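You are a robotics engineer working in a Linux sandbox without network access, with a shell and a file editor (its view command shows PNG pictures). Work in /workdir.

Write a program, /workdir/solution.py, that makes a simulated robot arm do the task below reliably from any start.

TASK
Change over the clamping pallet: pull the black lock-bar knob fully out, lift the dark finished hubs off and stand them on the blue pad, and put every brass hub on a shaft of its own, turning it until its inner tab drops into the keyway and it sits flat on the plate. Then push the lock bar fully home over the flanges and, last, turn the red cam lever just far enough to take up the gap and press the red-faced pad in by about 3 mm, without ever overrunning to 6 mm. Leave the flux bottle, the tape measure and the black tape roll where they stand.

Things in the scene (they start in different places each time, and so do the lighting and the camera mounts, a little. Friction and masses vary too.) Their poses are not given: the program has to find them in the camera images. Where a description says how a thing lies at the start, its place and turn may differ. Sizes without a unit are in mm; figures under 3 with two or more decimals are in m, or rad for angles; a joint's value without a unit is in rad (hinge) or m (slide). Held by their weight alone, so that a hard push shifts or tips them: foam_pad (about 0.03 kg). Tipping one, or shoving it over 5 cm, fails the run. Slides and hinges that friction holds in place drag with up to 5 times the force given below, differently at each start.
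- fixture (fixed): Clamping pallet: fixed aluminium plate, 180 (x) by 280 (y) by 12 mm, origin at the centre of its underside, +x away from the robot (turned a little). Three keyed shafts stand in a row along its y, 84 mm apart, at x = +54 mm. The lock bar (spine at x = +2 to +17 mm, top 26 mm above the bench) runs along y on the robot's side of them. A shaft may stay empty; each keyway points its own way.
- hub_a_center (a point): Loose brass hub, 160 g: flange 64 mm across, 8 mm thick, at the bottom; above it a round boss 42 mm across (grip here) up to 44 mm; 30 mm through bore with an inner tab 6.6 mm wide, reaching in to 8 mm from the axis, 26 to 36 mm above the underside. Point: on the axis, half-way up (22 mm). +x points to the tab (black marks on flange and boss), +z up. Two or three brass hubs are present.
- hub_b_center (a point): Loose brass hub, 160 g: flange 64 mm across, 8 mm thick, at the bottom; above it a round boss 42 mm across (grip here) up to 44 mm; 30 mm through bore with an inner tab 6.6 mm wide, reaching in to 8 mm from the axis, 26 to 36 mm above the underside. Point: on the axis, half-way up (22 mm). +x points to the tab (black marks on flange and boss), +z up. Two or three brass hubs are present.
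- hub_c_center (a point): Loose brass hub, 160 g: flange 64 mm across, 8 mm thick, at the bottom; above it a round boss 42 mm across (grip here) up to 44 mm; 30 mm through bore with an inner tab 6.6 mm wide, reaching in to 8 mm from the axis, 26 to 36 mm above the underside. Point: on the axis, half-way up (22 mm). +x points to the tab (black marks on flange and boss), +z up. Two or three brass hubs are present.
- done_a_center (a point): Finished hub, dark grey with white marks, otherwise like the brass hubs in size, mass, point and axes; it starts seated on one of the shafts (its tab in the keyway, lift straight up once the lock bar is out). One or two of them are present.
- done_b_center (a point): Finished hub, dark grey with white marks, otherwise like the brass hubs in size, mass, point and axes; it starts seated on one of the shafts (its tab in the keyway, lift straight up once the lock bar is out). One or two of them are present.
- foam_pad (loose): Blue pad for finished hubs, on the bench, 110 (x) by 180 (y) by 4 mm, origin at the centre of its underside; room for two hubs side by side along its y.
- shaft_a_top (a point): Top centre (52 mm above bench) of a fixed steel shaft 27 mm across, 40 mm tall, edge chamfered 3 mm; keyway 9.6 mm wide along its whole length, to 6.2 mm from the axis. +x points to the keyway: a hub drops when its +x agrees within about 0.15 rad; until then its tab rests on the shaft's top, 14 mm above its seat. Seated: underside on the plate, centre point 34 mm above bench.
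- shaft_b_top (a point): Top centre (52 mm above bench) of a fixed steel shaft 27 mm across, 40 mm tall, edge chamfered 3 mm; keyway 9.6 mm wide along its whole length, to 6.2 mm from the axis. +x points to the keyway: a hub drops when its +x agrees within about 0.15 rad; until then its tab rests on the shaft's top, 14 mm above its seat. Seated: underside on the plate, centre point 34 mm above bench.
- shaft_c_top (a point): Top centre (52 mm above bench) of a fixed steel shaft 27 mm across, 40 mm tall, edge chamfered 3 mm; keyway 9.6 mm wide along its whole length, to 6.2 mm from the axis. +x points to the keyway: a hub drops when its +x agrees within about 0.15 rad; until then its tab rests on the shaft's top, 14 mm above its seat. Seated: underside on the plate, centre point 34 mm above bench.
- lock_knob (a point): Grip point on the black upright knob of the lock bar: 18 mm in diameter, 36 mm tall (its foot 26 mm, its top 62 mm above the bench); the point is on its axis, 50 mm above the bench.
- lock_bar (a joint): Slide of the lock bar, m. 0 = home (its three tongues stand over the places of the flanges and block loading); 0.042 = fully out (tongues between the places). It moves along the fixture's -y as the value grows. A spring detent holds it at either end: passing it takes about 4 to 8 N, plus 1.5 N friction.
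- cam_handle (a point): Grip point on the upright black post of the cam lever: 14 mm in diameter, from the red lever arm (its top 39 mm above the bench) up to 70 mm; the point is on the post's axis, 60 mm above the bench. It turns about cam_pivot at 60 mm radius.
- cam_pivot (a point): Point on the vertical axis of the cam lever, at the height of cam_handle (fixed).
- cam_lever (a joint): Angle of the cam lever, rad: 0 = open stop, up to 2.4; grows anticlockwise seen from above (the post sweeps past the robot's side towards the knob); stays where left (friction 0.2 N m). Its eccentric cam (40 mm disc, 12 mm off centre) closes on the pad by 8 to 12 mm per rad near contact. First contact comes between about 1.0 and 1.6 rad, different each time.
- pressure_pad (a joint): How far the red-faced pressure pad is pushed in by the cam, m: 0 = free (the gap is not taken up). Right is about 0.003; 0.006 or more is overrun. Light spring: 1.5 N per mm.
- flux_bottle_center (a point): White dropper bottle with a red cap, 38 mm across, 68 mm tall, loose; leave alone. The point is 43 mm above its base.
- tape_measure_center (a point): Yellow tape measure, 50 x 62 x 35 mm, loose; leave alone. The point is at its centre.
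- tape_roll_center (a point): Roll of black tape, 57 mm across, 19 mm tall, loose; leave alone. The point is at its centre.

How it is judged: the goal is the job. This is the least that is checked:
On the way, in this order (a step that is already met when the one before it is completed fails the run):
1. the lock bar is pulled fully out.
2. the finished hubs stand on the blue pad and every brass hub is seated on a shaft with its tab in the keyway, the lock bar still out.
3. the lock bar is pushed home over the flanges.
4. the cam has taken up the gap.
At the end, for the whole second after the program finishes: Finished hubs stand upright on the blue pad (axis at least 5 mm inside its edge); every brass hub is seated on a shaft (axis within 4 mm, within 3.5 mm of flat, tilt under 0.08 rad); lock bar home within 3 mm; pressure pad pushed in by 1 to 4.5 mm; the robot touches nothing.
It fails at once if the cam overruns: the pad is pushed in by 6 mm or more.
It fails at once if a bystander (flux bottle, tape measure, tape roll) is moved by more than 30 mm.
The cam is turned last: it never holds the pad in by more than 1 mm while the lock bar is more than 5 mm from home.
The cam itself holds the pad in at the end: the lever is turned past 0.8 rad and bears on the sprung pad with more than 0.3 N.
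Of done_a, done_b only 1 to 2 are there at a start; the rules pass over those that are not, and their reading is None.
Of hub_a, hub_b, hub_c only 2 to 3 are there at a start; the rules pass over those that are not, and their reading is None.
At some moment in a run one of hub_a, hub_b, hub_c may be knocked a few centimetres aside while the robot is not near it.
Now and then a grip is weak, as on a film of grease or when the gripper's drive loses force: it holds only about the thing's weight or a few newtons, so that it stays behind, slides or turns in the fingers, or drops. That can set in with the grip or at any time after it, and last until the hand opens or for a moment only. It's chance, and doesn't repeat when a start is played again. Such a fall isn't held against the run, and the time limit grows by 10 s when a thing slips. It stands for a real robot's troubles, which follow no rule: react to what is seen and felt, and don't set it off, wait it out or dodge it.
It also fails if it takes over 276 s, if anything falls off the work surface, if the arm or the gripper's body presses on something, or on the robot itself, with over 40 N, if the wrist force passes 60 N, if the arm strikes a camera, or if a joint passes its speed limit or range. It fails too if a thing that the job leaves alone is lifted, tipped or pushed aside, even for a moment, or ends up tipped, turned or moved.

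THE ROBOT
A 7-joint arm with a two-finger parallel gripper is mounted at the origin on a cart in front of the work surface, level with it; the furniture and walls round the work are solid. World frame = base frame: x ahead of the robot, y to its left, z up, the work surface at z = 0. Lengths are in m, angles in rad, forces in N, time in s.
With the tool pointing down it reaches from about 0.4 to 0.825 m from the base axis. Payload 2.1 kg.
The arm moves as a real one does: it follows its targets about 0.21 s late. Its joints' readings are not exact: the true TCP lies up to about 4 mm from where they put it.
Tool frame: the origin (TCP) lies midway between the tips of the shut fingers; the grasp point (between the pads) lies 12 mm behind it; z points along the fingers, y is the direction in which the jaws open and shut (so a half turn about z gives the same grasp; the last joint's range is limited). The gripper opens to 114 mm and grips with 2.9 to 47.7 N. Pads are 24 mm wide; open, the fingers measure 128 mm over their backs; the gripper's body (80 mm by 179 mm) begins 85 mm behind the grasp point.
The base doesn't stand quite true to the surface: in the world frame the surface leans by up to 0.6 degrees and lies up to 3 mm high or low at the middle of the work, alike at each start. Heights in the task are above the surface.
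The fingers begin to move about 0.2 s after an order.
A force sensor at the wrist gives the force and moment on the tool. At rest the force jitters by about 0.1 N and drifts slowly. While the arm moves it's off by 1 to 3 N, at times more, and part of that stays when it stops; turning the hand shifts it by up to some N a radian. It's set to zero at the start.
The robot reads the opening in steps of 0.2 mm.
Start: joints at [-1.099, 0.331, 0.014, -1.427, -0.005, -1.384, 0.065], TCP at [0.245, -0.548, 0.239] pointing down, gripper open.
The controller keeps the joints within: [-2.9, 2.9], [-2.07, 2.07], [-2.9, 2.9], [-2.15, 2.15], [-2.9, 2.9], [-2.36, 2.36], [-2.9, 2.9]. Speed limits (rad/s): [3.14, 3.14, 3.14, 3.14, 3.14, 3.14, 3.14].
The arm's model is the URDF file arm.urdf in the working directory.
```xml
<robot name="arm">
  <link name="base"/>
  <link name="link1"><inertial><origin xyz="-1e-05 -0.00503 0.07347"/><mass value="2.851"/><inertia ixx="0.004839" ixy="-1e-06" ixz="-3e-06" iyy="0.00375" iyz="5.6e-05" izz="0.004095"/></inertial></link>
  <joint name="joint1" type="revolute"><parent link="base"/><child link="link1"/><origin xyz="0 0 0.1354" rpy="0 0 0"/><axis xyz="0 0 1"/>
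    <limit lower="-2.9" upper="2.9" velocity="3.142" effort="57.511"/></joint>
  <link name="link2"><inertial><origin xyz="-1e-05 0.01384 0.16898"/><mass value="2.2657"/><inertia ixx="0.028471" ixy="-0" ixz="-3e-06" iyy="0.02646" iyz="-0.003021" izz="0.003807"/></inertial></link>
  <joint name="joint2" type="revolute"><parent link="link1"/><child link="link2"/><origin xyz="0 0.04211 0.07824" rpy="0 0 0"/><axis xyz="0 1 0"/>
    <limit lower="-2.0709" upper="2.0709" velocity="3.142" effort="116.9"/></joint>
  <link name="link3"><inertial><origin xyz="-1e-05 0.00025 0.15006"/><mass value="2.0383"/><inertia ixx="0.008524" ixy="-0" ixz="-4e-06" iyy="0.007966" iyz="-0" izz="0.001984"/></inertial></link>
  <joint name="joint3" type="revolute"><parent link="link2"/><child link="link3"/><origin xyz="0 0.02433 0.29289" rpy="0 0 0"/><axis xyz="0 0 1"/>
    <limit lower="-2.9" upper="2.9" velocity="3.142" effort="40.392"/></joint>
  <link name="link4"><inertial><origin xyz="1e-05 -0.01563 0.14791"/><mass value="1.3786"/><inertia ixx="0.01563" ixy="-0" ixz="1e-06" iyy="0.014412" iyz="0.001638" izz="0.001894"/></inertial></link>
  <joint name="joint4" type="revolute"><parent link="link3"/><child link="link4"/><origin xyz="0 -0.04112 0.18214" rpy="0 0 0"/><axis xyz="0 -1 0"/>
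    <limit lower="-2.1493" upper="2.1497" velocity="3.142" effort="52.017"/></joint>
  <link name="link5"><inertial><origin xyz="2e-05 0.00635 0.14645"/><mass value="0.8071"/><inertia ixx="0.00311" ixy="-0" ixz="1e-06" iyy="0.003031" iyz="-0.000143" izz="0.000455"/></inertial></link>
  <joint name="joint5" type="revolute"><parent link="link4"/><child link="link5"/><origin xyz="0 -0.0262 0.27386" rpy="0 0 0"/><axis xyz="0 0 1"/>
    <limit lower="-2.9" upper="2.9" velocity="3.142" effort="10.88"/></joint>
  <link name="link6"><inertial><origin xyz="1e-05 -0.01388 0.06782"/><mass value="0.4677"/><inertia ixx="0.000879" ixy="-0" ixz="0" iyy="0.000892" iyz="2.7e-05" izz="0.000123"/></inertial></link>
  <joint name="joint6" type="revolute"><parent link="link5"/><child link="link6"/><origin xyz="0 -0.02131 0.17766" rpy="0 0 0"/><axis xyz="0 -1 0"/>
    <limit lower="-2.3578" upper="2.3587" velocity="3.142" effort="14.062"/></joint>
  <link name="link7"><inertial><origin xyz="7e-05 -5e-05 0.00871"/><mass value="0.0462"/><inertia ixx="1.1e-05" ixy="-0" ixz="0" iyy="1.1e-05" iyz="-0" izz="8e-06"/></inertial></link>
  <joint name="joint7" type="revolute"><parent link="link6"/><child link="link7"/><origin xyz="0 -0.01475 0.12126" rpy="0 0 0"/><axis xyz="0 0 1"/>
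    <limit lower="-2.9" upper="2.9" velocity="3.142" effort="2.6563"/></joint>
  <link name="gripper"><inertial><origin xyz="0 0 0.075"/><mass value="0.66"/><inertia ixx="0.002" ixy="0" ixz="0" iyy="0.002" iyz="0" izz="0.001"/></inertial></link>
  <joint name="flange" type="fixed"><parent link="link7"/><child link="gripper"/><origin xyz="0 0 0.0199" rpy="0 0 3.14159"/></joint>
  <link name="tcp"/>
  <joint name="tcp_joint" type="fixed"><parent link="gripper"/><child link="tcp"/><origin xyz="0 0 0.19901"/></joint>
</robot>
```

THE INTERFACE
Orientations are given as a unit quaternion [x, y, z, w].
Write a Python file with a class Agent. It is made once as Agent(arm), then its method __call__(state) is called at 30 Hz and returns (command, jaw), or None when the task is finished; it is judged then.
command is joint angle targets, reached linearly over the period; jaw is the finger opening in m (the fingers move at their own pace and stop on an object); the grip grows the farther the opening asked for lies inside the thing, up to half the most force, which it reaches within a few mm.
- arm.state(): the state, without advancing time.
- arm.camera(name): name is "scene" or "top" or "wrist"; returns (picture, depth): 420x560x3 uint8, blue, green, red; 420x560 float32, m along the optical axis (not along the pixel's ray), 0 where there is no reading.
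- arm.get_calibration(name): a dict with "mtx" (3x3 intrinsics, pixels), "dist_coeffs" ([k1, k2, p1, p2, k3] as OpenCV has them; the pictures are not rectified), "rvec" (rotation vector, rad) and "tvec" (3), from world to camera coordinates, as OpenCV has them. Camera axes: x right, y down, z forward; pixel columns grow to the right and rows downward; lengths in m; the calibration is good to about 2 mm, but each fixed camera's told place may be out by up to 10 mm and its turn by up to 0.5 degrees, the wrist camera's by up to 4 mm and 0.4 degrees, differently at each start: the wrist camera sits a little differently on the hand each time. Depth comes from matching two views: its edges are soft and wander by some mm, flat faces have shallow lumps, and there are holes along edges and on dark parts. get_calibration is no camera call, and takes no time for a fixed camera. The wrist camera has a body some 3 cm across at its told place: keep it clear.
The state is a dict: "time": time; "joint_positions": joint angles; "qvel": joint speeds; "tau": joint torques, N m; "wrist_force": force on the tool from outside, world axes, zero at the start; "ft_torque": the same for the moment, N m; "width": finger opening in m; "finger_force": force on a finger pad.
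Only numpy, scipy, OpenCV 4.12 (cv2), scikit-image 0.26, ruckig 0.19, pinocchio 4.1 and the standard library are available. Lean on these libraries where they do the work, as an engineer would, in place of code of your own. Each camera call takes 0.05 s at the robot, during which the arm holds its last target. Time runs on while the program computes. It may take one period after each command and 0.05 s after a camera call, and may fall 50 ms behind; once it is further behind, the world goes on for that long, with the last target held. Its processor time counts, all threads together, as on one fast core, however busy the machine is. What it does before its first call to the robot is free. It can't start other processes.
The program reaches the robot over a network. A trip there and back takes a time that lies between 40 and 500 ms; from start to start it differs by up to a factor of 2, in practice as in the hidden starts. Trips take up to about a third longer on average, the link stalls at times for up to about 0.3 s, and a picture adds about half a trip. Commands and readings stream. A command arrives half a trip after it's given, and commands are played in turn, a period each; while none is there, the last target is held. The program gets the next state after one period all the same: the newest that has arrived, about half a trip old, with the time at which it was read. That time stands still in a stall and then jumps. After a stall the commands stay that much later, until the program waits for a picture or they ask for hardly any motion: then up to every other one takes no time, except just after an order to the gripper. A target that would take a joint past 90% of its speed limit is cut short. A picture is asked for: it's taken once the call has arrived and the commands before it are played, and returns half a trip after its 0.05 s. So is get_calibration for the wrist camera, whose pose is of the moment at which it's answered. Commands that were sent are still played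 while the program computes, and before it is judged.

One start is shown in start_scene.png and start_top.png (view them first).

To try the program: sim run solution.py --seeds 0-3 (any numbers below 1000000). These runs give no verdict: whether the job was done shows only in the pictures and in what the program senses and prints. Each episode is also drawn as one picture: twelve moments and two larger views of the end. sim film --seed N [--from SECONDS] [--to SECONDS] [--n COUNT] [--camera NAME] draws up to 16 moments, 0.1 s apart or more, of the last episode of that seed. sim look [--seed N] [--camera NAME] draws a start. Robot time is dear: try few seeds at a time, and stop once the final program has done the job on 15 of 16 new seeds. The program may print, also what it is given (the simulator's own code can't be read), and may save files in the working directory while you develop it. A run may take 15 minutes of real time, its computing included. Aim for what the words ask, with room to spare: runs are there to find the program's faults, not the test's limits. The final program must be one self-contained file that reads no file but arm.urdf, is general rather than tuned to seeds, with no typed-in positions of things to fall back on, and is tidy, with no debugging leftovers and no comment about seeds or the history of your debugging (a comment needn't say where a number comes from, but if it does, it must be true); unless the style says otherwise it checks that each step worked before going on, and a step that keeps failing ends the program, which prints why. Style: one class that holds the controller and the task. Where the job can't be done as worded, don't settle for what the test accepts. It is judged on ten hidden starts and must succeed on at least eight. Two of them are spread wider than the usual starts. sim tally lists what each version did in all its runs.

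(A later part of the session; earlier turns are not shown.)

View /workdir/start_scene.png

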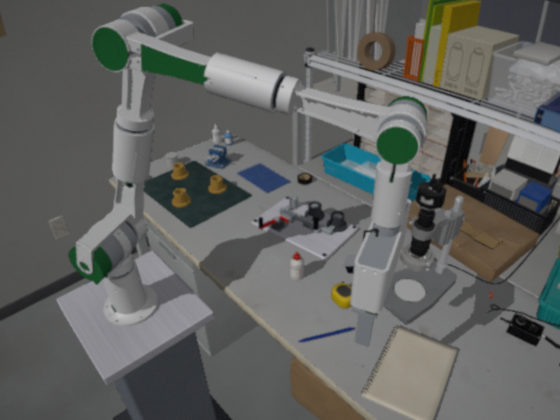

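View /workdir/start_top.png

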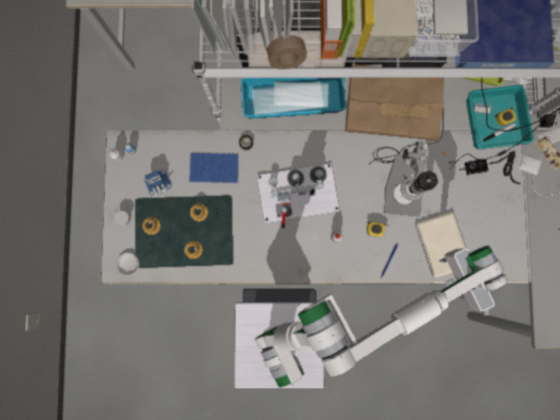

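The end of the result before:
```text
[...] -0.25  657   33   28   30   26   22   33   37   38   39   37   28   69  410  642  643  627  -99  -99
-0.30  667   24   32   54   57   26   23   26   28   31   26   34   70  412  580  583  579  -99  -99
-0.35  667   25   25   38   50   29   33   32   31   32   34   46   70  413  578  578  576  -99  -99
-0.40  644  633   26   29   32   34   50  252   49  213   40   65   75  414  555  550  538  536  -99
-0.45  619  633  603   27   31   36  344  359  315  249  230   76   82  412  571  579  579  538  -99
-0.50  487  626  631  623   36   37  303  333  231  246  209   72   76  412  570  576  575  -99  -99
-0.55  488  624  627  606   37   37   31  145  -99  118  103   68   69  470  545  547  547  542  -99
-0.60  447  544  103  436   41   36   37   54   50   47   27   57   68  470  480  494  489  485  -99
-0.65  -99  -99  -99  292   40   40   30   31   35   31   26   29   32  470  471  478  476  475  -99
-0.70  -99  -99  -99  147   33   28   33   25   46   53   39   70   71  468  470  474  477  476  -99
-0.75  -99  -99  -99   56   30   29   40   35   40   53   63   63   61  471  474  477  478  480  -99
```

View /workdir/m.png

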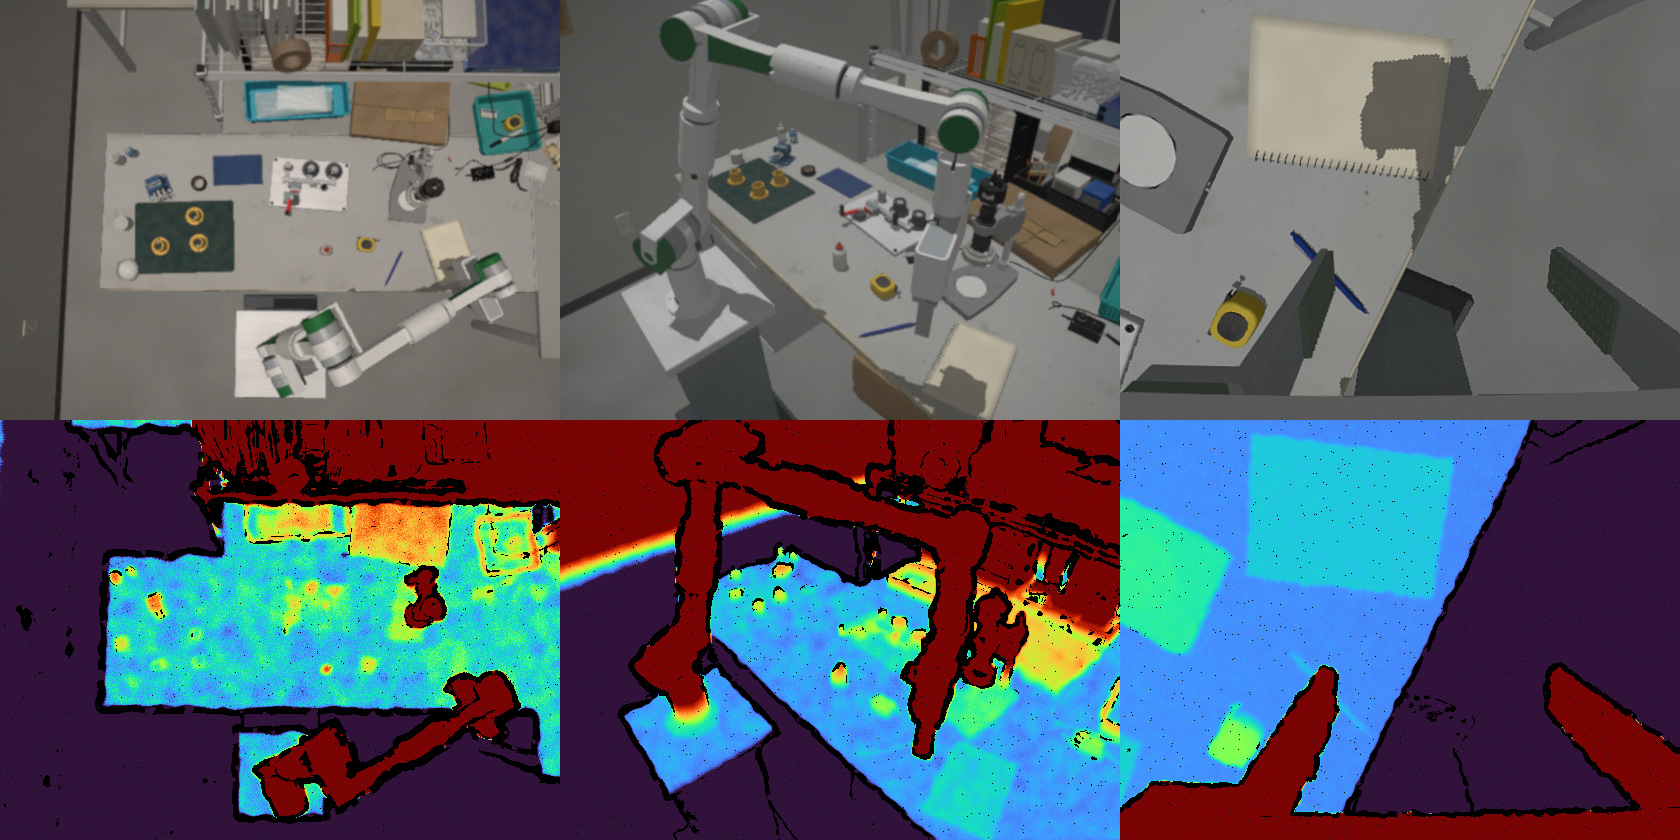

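```bash
cd /workdir; cat > probe1.py <<'E'
import numpy as np,pickle,cv2,pinocchio as pin,time
class Agent:
    def __init__(s,arm):
        s.arm=arm;s.m=pin.buildModelFromUrdf('arm.urdf');s.d=s.m.createData();s.f=s.m.getFrameId('tcp')
        s.g=s.run();s.jaw=.114;s.D=[];s.L=[]
    def fk(s,q):
        pin.framesForwardKinematics(s.m,s.d,q);return s.d.oMf[s.f].homogeneous.copy()
    def ik(s,p):
        c,n=np.cos(p[3]),np.sin(p[3]);R=np.array([[c,n,0],[n,-c,0],[0,0,-1]]);q=s.q.copy();I=[0,1,3,4,5,6]
        for _ in range(5):
            T=s.fk(q);e=np.r_[p[:3]-T[:3,3],pin.log3(R@T[:3,:3].T)]
            J=pin.computeFrameJacobian(s.m,s.d,q,s.f,pin.LOCAL_WORLD_ALIGNED);q[I]+=np.linalg.solve(J[:,I],e)
        return q
    def move(s,p):
        p=np.array(p,float);a=s.p.copy();T=max(.7,np.linalg.norm(p[:3]-a[:3])/.2,abs(p[3]-a[3])/1.0);n=int(T*30)
        for i in range(1,n+1):
            u=i/n;s.p=a+(p-a)*(10*u**3-15*u**4+6*u**5);s.q=s.ik(s.p);yield
    def snap(s,n='wrist'):
        for _ in range(22):yield
        im=s.arm.camera(n);c=s.arm.get_calibration(n);st=s.arm.state()
        s.D.append(dict(n=n,im=im[0],z=im[1],c=c,st=st,p=s.p.copy(),q=s.q.copy(),T=s.fk(st['joint_positions'])))
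    def run(s):
        s.q=s.st['joint_positions'].copy();T=s.fk(s.q);s.p=np.r_[T[:3,3],np.arctan2(T[1,0],T[0,0])]
        yield from s.snap('top')
        d=s.D[0];h=cv2.cvtColor(d['im'],cv2.COLOR_BGR2HSV);m=((h[...,0]<6)|(h[...,0]>172))&(h[...,1]>130);m[:140]=0;m[:,400:]=0
        n,l,S,C=cv2.connectedComponentsWithStats(m.astype('u1'));k=1+np.argmax(S[1:,3]);c=d['c']
        r=np.r_[cv2.undistortPoints(C[k].reshape(1,1,2),c['mtx'],c['dist_coeffs']).ravel(),1];R=cv2.Rodrigues(c['rvec'])[0];o=-R.T@c['tvec'];r=R.T@r;L=o+r*(.04-o[2])/r[2];print(L)
        yield from s.move([.25,-.36,.28,-.9]);yield from s.move([.42,-.1,.28,0])
        x,y=L[0]+.1,L[1]-.06
        for p in([x-.03,y,.25,0],[x,y,.12,0],[x+.03,y,.085,0],[x+.03,y+.08,.085,0],[x-.06,y+.06,.09,0],[x,y,.12,1.4],[x,y,.12,-1.4],[.55,.25,.28,0],[.42,.35,.2,.5],[.40,.32,.09,.5]):
            yield from s.move(p);yield from s.snap()
        s.jaw=0
        for _ in range(30):yield
        yield from s.snap()
        pickle.dump((s.D,s.L),open('d/p1_%d.pkl'%(abs(L[1])*1e4),'wb'))
    def __call__(s,st):
        s.st=st
        try: next(s.g)
        except StopIteration: return None
        s.L.append((st,s.p.copy(),s.q.copy(),s.jaw))
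        return s.q,s.jaw
E
time sim run probe1.py --seeds 0-1; ls d
```

```text
seed 0: ran (27.37 s, 0.06 s of it while the program computed)
  peaks (forces smoothed over 0.04 s; joint_speed as a share of its limit): {'wrist_N': 1.35, 'joint_speed': 0.6}
  printed:
    [ 0.52487635 -0.0260995   0.04      ]
seed 1: ran (28.59 s)
  peaks (forces smoothed over 0.04 s; joint_speed as a share of its limit): {'wrist_N': 1.31, 'joint_speed': 0.6}
  printed:
    [ 0.51734996 -0.05400642  0.04      ]
seed 0 drawn, picture: /workdir/pics/film_3_0.png
seed 1 drawn, picture: /workdir/pics/film_3_1.png
2 run
p0.pkl
p1_260.pkl
p1_540.pkl

real	0m38.632s
user	0m0.021s
sys	0m0.008s
```

```bash
cd /workdir; cat > u.py <<'E'
import numpy as np,pickle,cv2
np.set_printoptions(precision=4,suppress=True,linewidth=170)
def P(c):
    M=np.eye(4);M[:3,:3]=cv2.Rodrigues(c['rvec'])[0];M[:3,3]=c['tvec'];return np.linalg.inv(M)
def cloud(d):
    c=d['c'];z=d['z'];u,v=np.meshgrid(np.arange(560.),np.arange(420.))
    r=cv2.undistortPoints(np.stack([u,v],-1).reshape(-1,1,2),c['mtx'],c['dist_coeffs']).reshape(420,560,2)
    X=np.dstack([r*z[...,None],z]);M=P(c);return X@M[:3,:3].T+M[:3,3]
def hm(d):
    h=cv2.applyColorMap(np.clip((cloud(d)[...,2]+.01)/.09*255,0,255).astype('u1'),cv2.COLORMAP_TURBO);h[d['z']==0]=0;return h
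def mont(I,n,f='m.png'):
    I=list(I)
    while len(I)%n:I.append(I[0]*0)
    cv2.imwrite(f,np.vstack([np.hstack(I[i:i+n]) for i in range(0,len(I),n)]))
E
python3 -c "
from u import *
for f in ('540','260'):
  D,L=pickle.load(open(f'd/p1_{f}.pkl','rb'))
  for d in D[1:]:
    M=np.linalg.inv(d['T'])@P(d['c']);print(d['p'],1000*(d['T'][:3,3]-d['p'][:3]),1000*M[:3,3],cv2.Rodrigues(M[:3,:3])[0].ravel(),d['st']['wrist_force'],d['st']['width'])
mont([d['im'] for d in D[1:]],3)
mont([cv2.resize(x,None,fx=1.7,fy=1.7,interpolation=cv2.INTER_CUBIC) for k in (2,5) for x in (D[k]['im'],hm(D[k]))],2,'m2.png')
"
```

View /workdir/m.png

View /workdir/m2.png

```text
[ 0.5873 -0.114   0.25    0.    ] [0.0269 0.0876 0.0407] [  76.1494  -22.1992 -179.2704] [-0.2032 -0.2031  1.5598] [0.7207 2.6206 0.2937] 0.113471
[ 0.6173 -0.114   0.12    0.    ] [ 0.0274 -0.098   0.0735] [  76.1544  -22.1984 -179.2761] [-0.2032 -0.2031  1.5598] [1.2066 2.7047 0.123 ] 0.113471
[ 0.6473 -0.114   0.085   0.    ] [ 0.0172 -0.0756  0.0307] [  76.1508  -22.193  -179.2689] [-0.2032 -0.2031  1.5598] [0.7629 2.5025 0.2762] 0.113471
[ 0.6473 -0.034   0.085   0.    ] [-0.0244 -0.5124 -0.0006] [  76.149   -22.1974 -179.2644] [-0.2033 -0.2031  1.5598] [1.1707 2.4083 0.1324] 0.113471
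[ 0.5573 -0.054   0.09    0.    ] [ 1.3489 -0.198  -0.0057] [  76.1512  -22.1973 -179.2692] [-0.2032 -0.2031  1.5598] [ 1.0931  2.4223 -0.0931] 0.113471
[ 0.6173 -0.114   0.12    1.4   ] [ 0.0332  0.2256 -0.0506] [  76.1503  -22.1989 -179.2704] [-0.2032 -0.2031  1.5598] [-1.5371  4.2289  0.0376] 0.113471
[ 0.6173 -0.114   0.12   -1.4   ] [ 0.0062 -0.0063 -0.0159] [  76.1367  -22.2082 -179.2706] [-0.2032 -0.2031  1.5598] [-0.645   0.0807  0.0743] 0.113471
[0.55 0.25 0.28 0.  ] [ 0.1209 -0.3058 -0.0065] [  76.1492  -22.1936 -179.2684] [-0.2033 -0.2031  1.5598] [0.8186 2.5525 0.0464] 0.113471
[0.42 0.35 0.2  0.5 ] [ 0.3278 -0.4403 -0.0136] [  76.1535  -22.1694 -179.2673] [-0.2033 -0.2031  1.5599] [0.575  3.6391 0.2182] 0.113471
[0.4  0.32 0.09 0.5 ] [ 0.1126 -0.1432  0.0282] [  76.1519  -22.2003 -179.272 ] [-0.2032 -0.2031  1.5598] [0.7915 3.3699 0.2077] 0.113471
[0.4  0.32 0.09 0.5 ] [ 0.093  -0.1494 -0.0021] [  76.1516  -22.191  -179.2764] [-0.2032 -0.2031  1.5598] [0.6118 3.4916 0.3134] 0.000466
[ 0.5949 -0.0861  0.25    0.    ] [0.0248 0.0744 0.0586] [  76.1472  -22.2036 -179.2707] [-0.2032 -0.2031  1.5598] [-3.8828 -1.4402 -0.2664] 0.113471
[ 0.6249 -0.0861  0.12    0.    ] [ 0.0624 -0.1035  0.1246] [  76.1487  -22.1952 -179.2688] [-0.2032 -0.2031  1.5598] [-3.3442 -1.011   0.1948] 0.113471
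[ 0.6549 -0.0861  0.085   0.    ] [ 0.0216 -0.0818  0.0428] [  76.1484  -22.1957 -179.2648] [-0.2033 -0.2031  1.5598] [-3.2927 -1.1545 -0.2045] 0.113471
[ 0.6549 -0.0061  0.085   0.    ] [ 0.014  -0.729   0.0171] [  76.147   -22.1965 -179.2649] [-0.2032 -0.2031  1.5598] [-3.8931 -1.4921 -0.0482] 0.113471
[ 0.5649 -0.0261  0.09    0.    ] [ 1.119  -0.4251 -0.0011] [  76.1485  -22.1946 -179.2652] [-0.2032 -0.2031  1.5598] [-3.6878 -1.2972  0.1457] 0.113471
[ 0.6249 -0.0861  0.12    1.4   ] [ 0.0148  0.2373 -0.0533] [  76.1539  -22.1992 -179.2627] [-0.2032 -0.2031  1.5598] [-3.5915 -5.474   0.1486] 0.113471
[ 0.6249 -0.0861  0.12   -1.4   ] [ 0.0091  0.1865 -0.0319] [  76.1485  -22.1984 -179.2719] [-0.2032 -0.2031  1.5598] [ 0.6191 -0.3456 -0.105 ] 0.113471
[0.55 0.25 0.28 0.  ] [ 0.1663 -0.4406 -0.0204] [  76.1628  -22.1597 -179.268 ] [-0.2032 -0.2031  1.5599] [-3.3675 -1.5484 -0.1614] 0.113471
[0.42 0.35 0.2  0.5 ] [ 0.2252 -0.3141 -0.0243] [  76.1469  -22.2004 -179.27  ] [-0.2032 -0.2031  1.5598] [-3.8379 -2.4618  0.0779] 0.113471
[0.4  0.32 0.09 0.5 ] [ 0.1221 -0.1356  0.0443] [  76.15    -22.1979 -179.2694] [-0.2032 -0.2031  1.5598] [-4.1027 -2.9051 -0.2321] 0.113471
[0.4  0.32 0.09 0.5 ] [ 0.0995 -0.1536  0.0029] [  76.1509  -22.1943 -179.2684] [-0.2032 -0.2031  1.5598] [-4.1092 -2.9801 -0.136 ] 0.000466
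```

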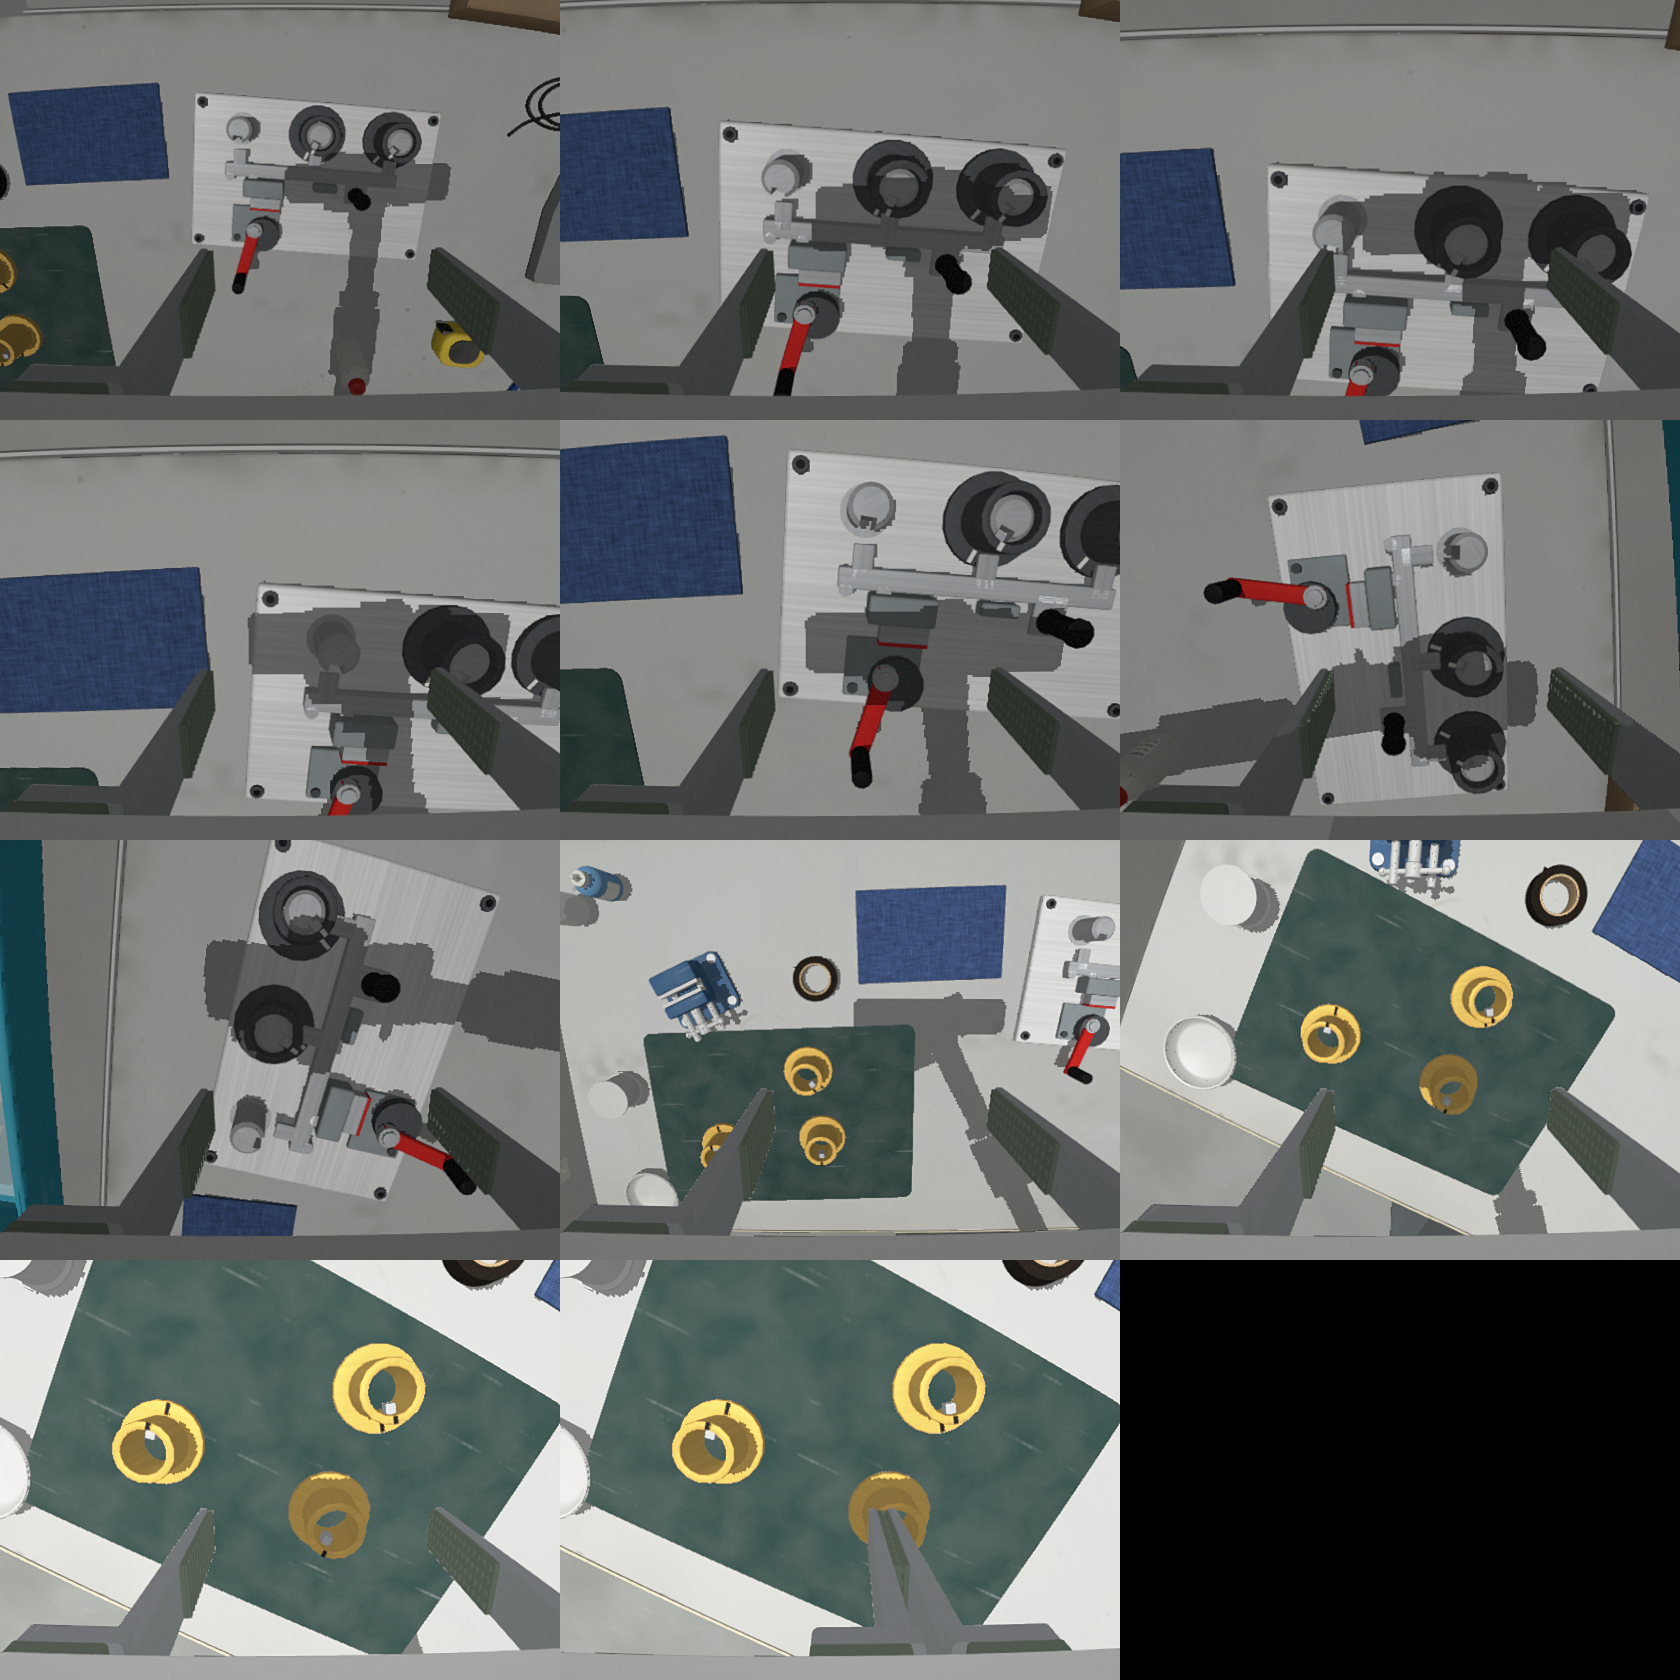

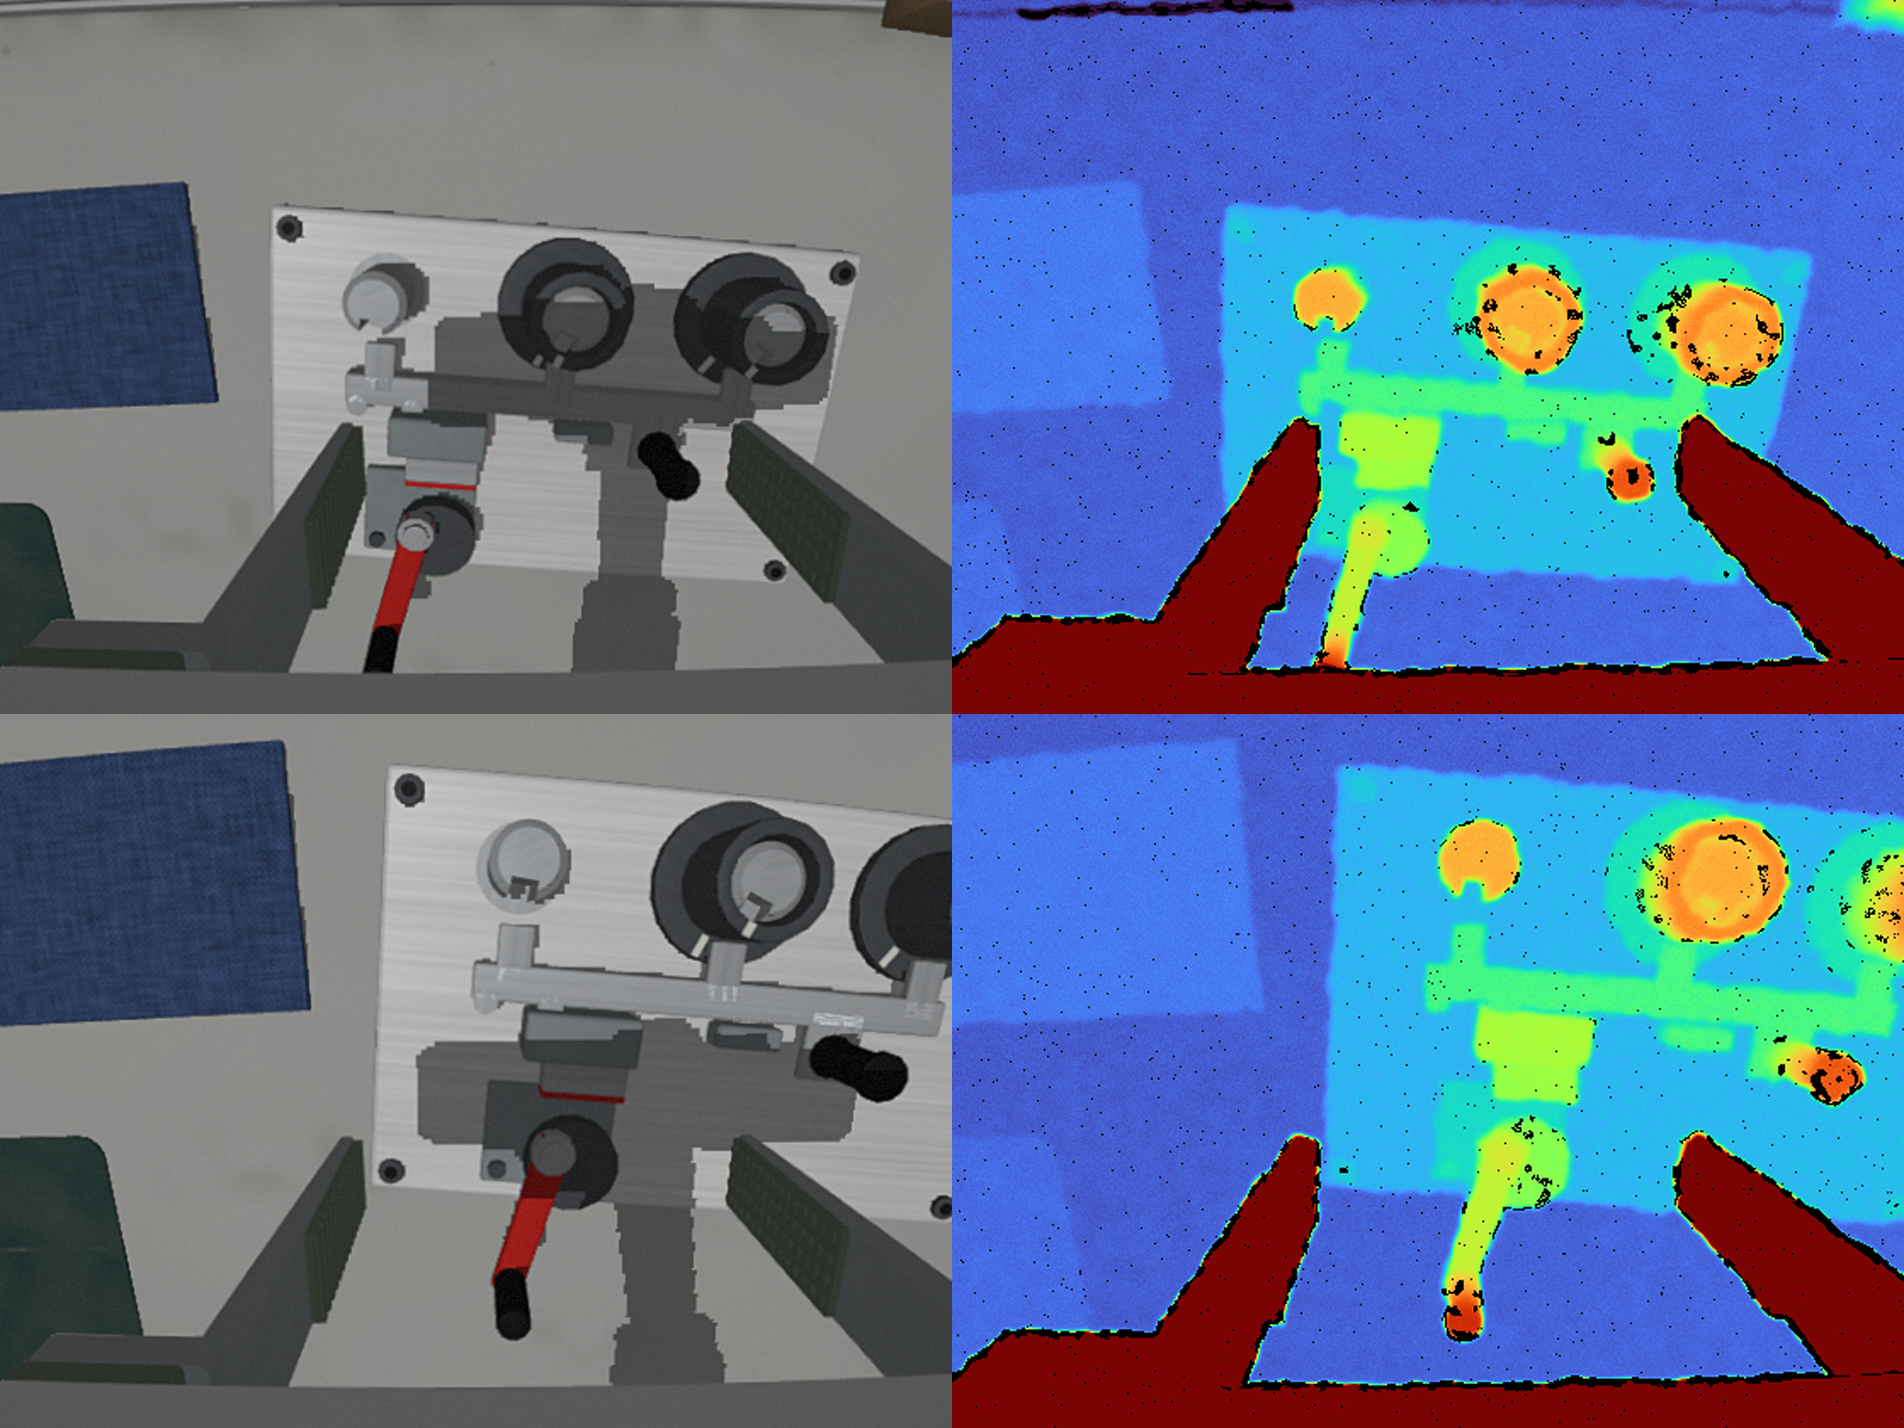

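```bash
cd /workdir; cat >> u.py <<'E'
def level(d):
    W=cloud(d);ok=d['z']>0;p=W[::4,::4][ok[::4,::4]];p=p[abs(p[:,2])<.02]
    k=np.array([0,0,np.percentile(p[:,2],20)]);A=np.c_[p[:,:2],np.ones(len(p))]
    for t in(.005,.003,.002,.0015,.0015):
        i=abs(A@k-p[:,2])<t;k=np.linalg.lstsq(A[i],p[i,2],rcond=None)[0]
    H=W[...,2]-W[...,:2]@k[:2]-k[2];H[~ok]=np.nan;d.update(W=W,H=H.astype('f4'),k=k)
def ortho(d,c,yaw,h,half,res):
    g=np.arange(half,-half-res/2,-res);X,Y=np.meshgrid(g,g,indexing='ij')
    x=c[0]+X*np.cos(yaw)-Y*np.sin(yaw);y=c[1]+X*np.sin(yaw)+Y*np.cos(yaw);k=d['k'];C=d['c']
    uv=cv2.projectPoints(np.dstack([x,y,h+k[0]*x+k[1]*y+k[2]]).reshape(-1,3),C['rvec'],C['tvec'],C['mtx'],C['dist_coeffs'])[0].reshape(*X.shape,2).astype('f4')
    return cv2.remap(d['im'],uv,None,cv2.INTER_CUBIC),cv2.remap(d['H'],uv,None,cv2.INTER_LINEAR)
def col(H,a=-.005,b=.075):
    h=cv2.applyColorMap(np.clip((np.nan_to_num(H)-a)/(b-a)*255,0,255).astype('u1'),cv2.COLORMAP_TURBO);h[np.isnan(H)]=0;return h
E
cat > a1.py <<'E'
from u import *
O=[];S=[]
for f in('260','540'):
    D,L=pickle.load(open(f'd/p1_{f}.pkl','rb'))
    for i,d in enumerate(D[1:],1):
        level(d);H=d['H'];m=(H>.007)&(H<.08)
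        m=cv2.morphologyEx(m.astype('u1'),cv2.MORPH_CLOSE,np.ones((3,3)))
        n,l,St,C=cv2.connectedComponentsWithStats(m);k=1+np.argmax(St[1:,4]);pl=(l==k)&(H<.014)
        pl=cv2.morphologyEx(pl.astype('u1'),cv2.MORPH_OPEN,np.ones((5,5)))>0
        if i<8:
            r=cv2.minAreaRect((d['W'][pl][:,:2]*1000).astype('f4'));print(i,d['k'],d['k']@[.62,-.09,1],np.median(H[pl]),np.round(np.hstack(r),2))
        else: print(i,d['k'],d['k']@[.45,.3,1])
        if i==1:c=np.array(r[0])/1000;yaw=np.radians((r[2]+45)%90-45)
    R=np.array([[np.cos(yaw),-np.sin(yaw)],[np.sin(yaw),np.cos(yaw)]])
    im,H=ortho(D[5],c+R@[-.05,.03],yaw,.034,.11,.00025)
    for a in(im,col(H)):
        for t in range(0,881,40):
            cv2.line(a,(t,0),(t,8),(0,255,255));cv2.line(a,(0,t),(8,t),(0,255,255));cv2.putText(a,str(140-t//4),(t-10,20),0,.35,(0,255,255));cv2.putText(a,str(60-t//4),(10,t+4),0,.35,(0,255,255))
        O.append(a)
    for i in(2,3,4,5,6,7):
        im,H=ortho(D[i],c+R@[.054,.084 if f=='260' else 0],yaw,.052,.025,.0002)
        S.append(np.vstack([cv2.normalize(im,None,0,255,cv2.NORM_MINMAX),col(H,.01,.06)]))
mont(O,2);mont(S,6,'m2.png')
E
python3 a1.py
```

View /workdir/m.png

View /workdir/m2.png

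```text
1 [-0.0039 -0.0026  0.0029] 0.0007001766999887664 0.011803527 [ 597.66 -102.69  282.09  181.94   86.05]
2 [-0.0038 -0.0031  0.0025] 0.0004923651740576314 0.011911253 [ 597.21 -103.27  283.19  183.85   85.71]
3 [-0.0038 -0.0034  0.0027] 0.000710549848079028 0.011874412 [ 596.37 -103.74  283.58  186.71   85.5 ]
4 [-0.0039 -0.0041  0.0028] 0.0007784167278809631 0.0117289005 [597.69 -89.14 252.8  187.47  85.69]
5 [-0.0008  0.0002  0.0007] 0.00015404687828439402 0.011928203 [599.18 -98.91 272.92 184.09  85.58]
6 [-0.0064 -0.0111  0.0036] 0.0006151539758677692 0.011923561 [ 600.85 -105.94  281.75  182.58   85.75]
7 [ 0.0048 -0.0049 -0.0028] 0.0005685381297525043 0.011943587 [ 599.28 -100.79  283.45  183.85   85.58]
8 [-0.0018 -0.0053  0.0014] -0.0009955753130131953
9 [-0.0009 -0.0076  0.0014] -0.0013005201986233527
10 [-0.0011 -0.0077  0.0018] -0.0009525740587991364
11 [ 0.0009 -0.0058  0.0004] -0.0009556756722527552
1 [-0.0044 -0.0065  0.0012] -0.0009614229197540763 0.011929322 [ 613.85 -129.47  182.56  281.93    4.83]
2 [-0.004  -0.0071  0.001 ] -0.000834185214726475 0.011931249 [ 613.49 -129.22  183.7   283.36    5.33]
3 [-0.0046 -0.0071  0.0017] -0.0004652821667511357 0.011945036 [ 613.49 -128.91  183.9   284.16    5.16]
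4 [-0.0039 -0.0077  0.0015] -0.00022037366333531143 0.011945426 [ 612.73 -112.15  184.45  251.5     5.45]
5 [-0.002  -0.0068 -0.0002] -0.0008044648244334095 0.012009878 [ 614.02 -116.83  185.41  260.16    5.97]
6 [-0.0026 -0.0119 -0.0003] -0.0008500386009209502 0.012011031 [ 613.36 -134.74  183.58  286.04    5.34]
7 [ 0.0007 -0.005  -0.0015] -0.0006171347445076846 0.012018886 [ 619.54 -128.08  182.93  285.19    4.67]
8 [-0.0024 -0.0092  0.0012] -0.002661108577434898
9 [ 0.0019 -0.0113  0.0003] -0.002263355792982561
10 [ 0.0006 -0.0115  0.0013] -0.0018731330436615391
11 [ 0.002  -0.0095  0.    ] -0.001910330185564536
```

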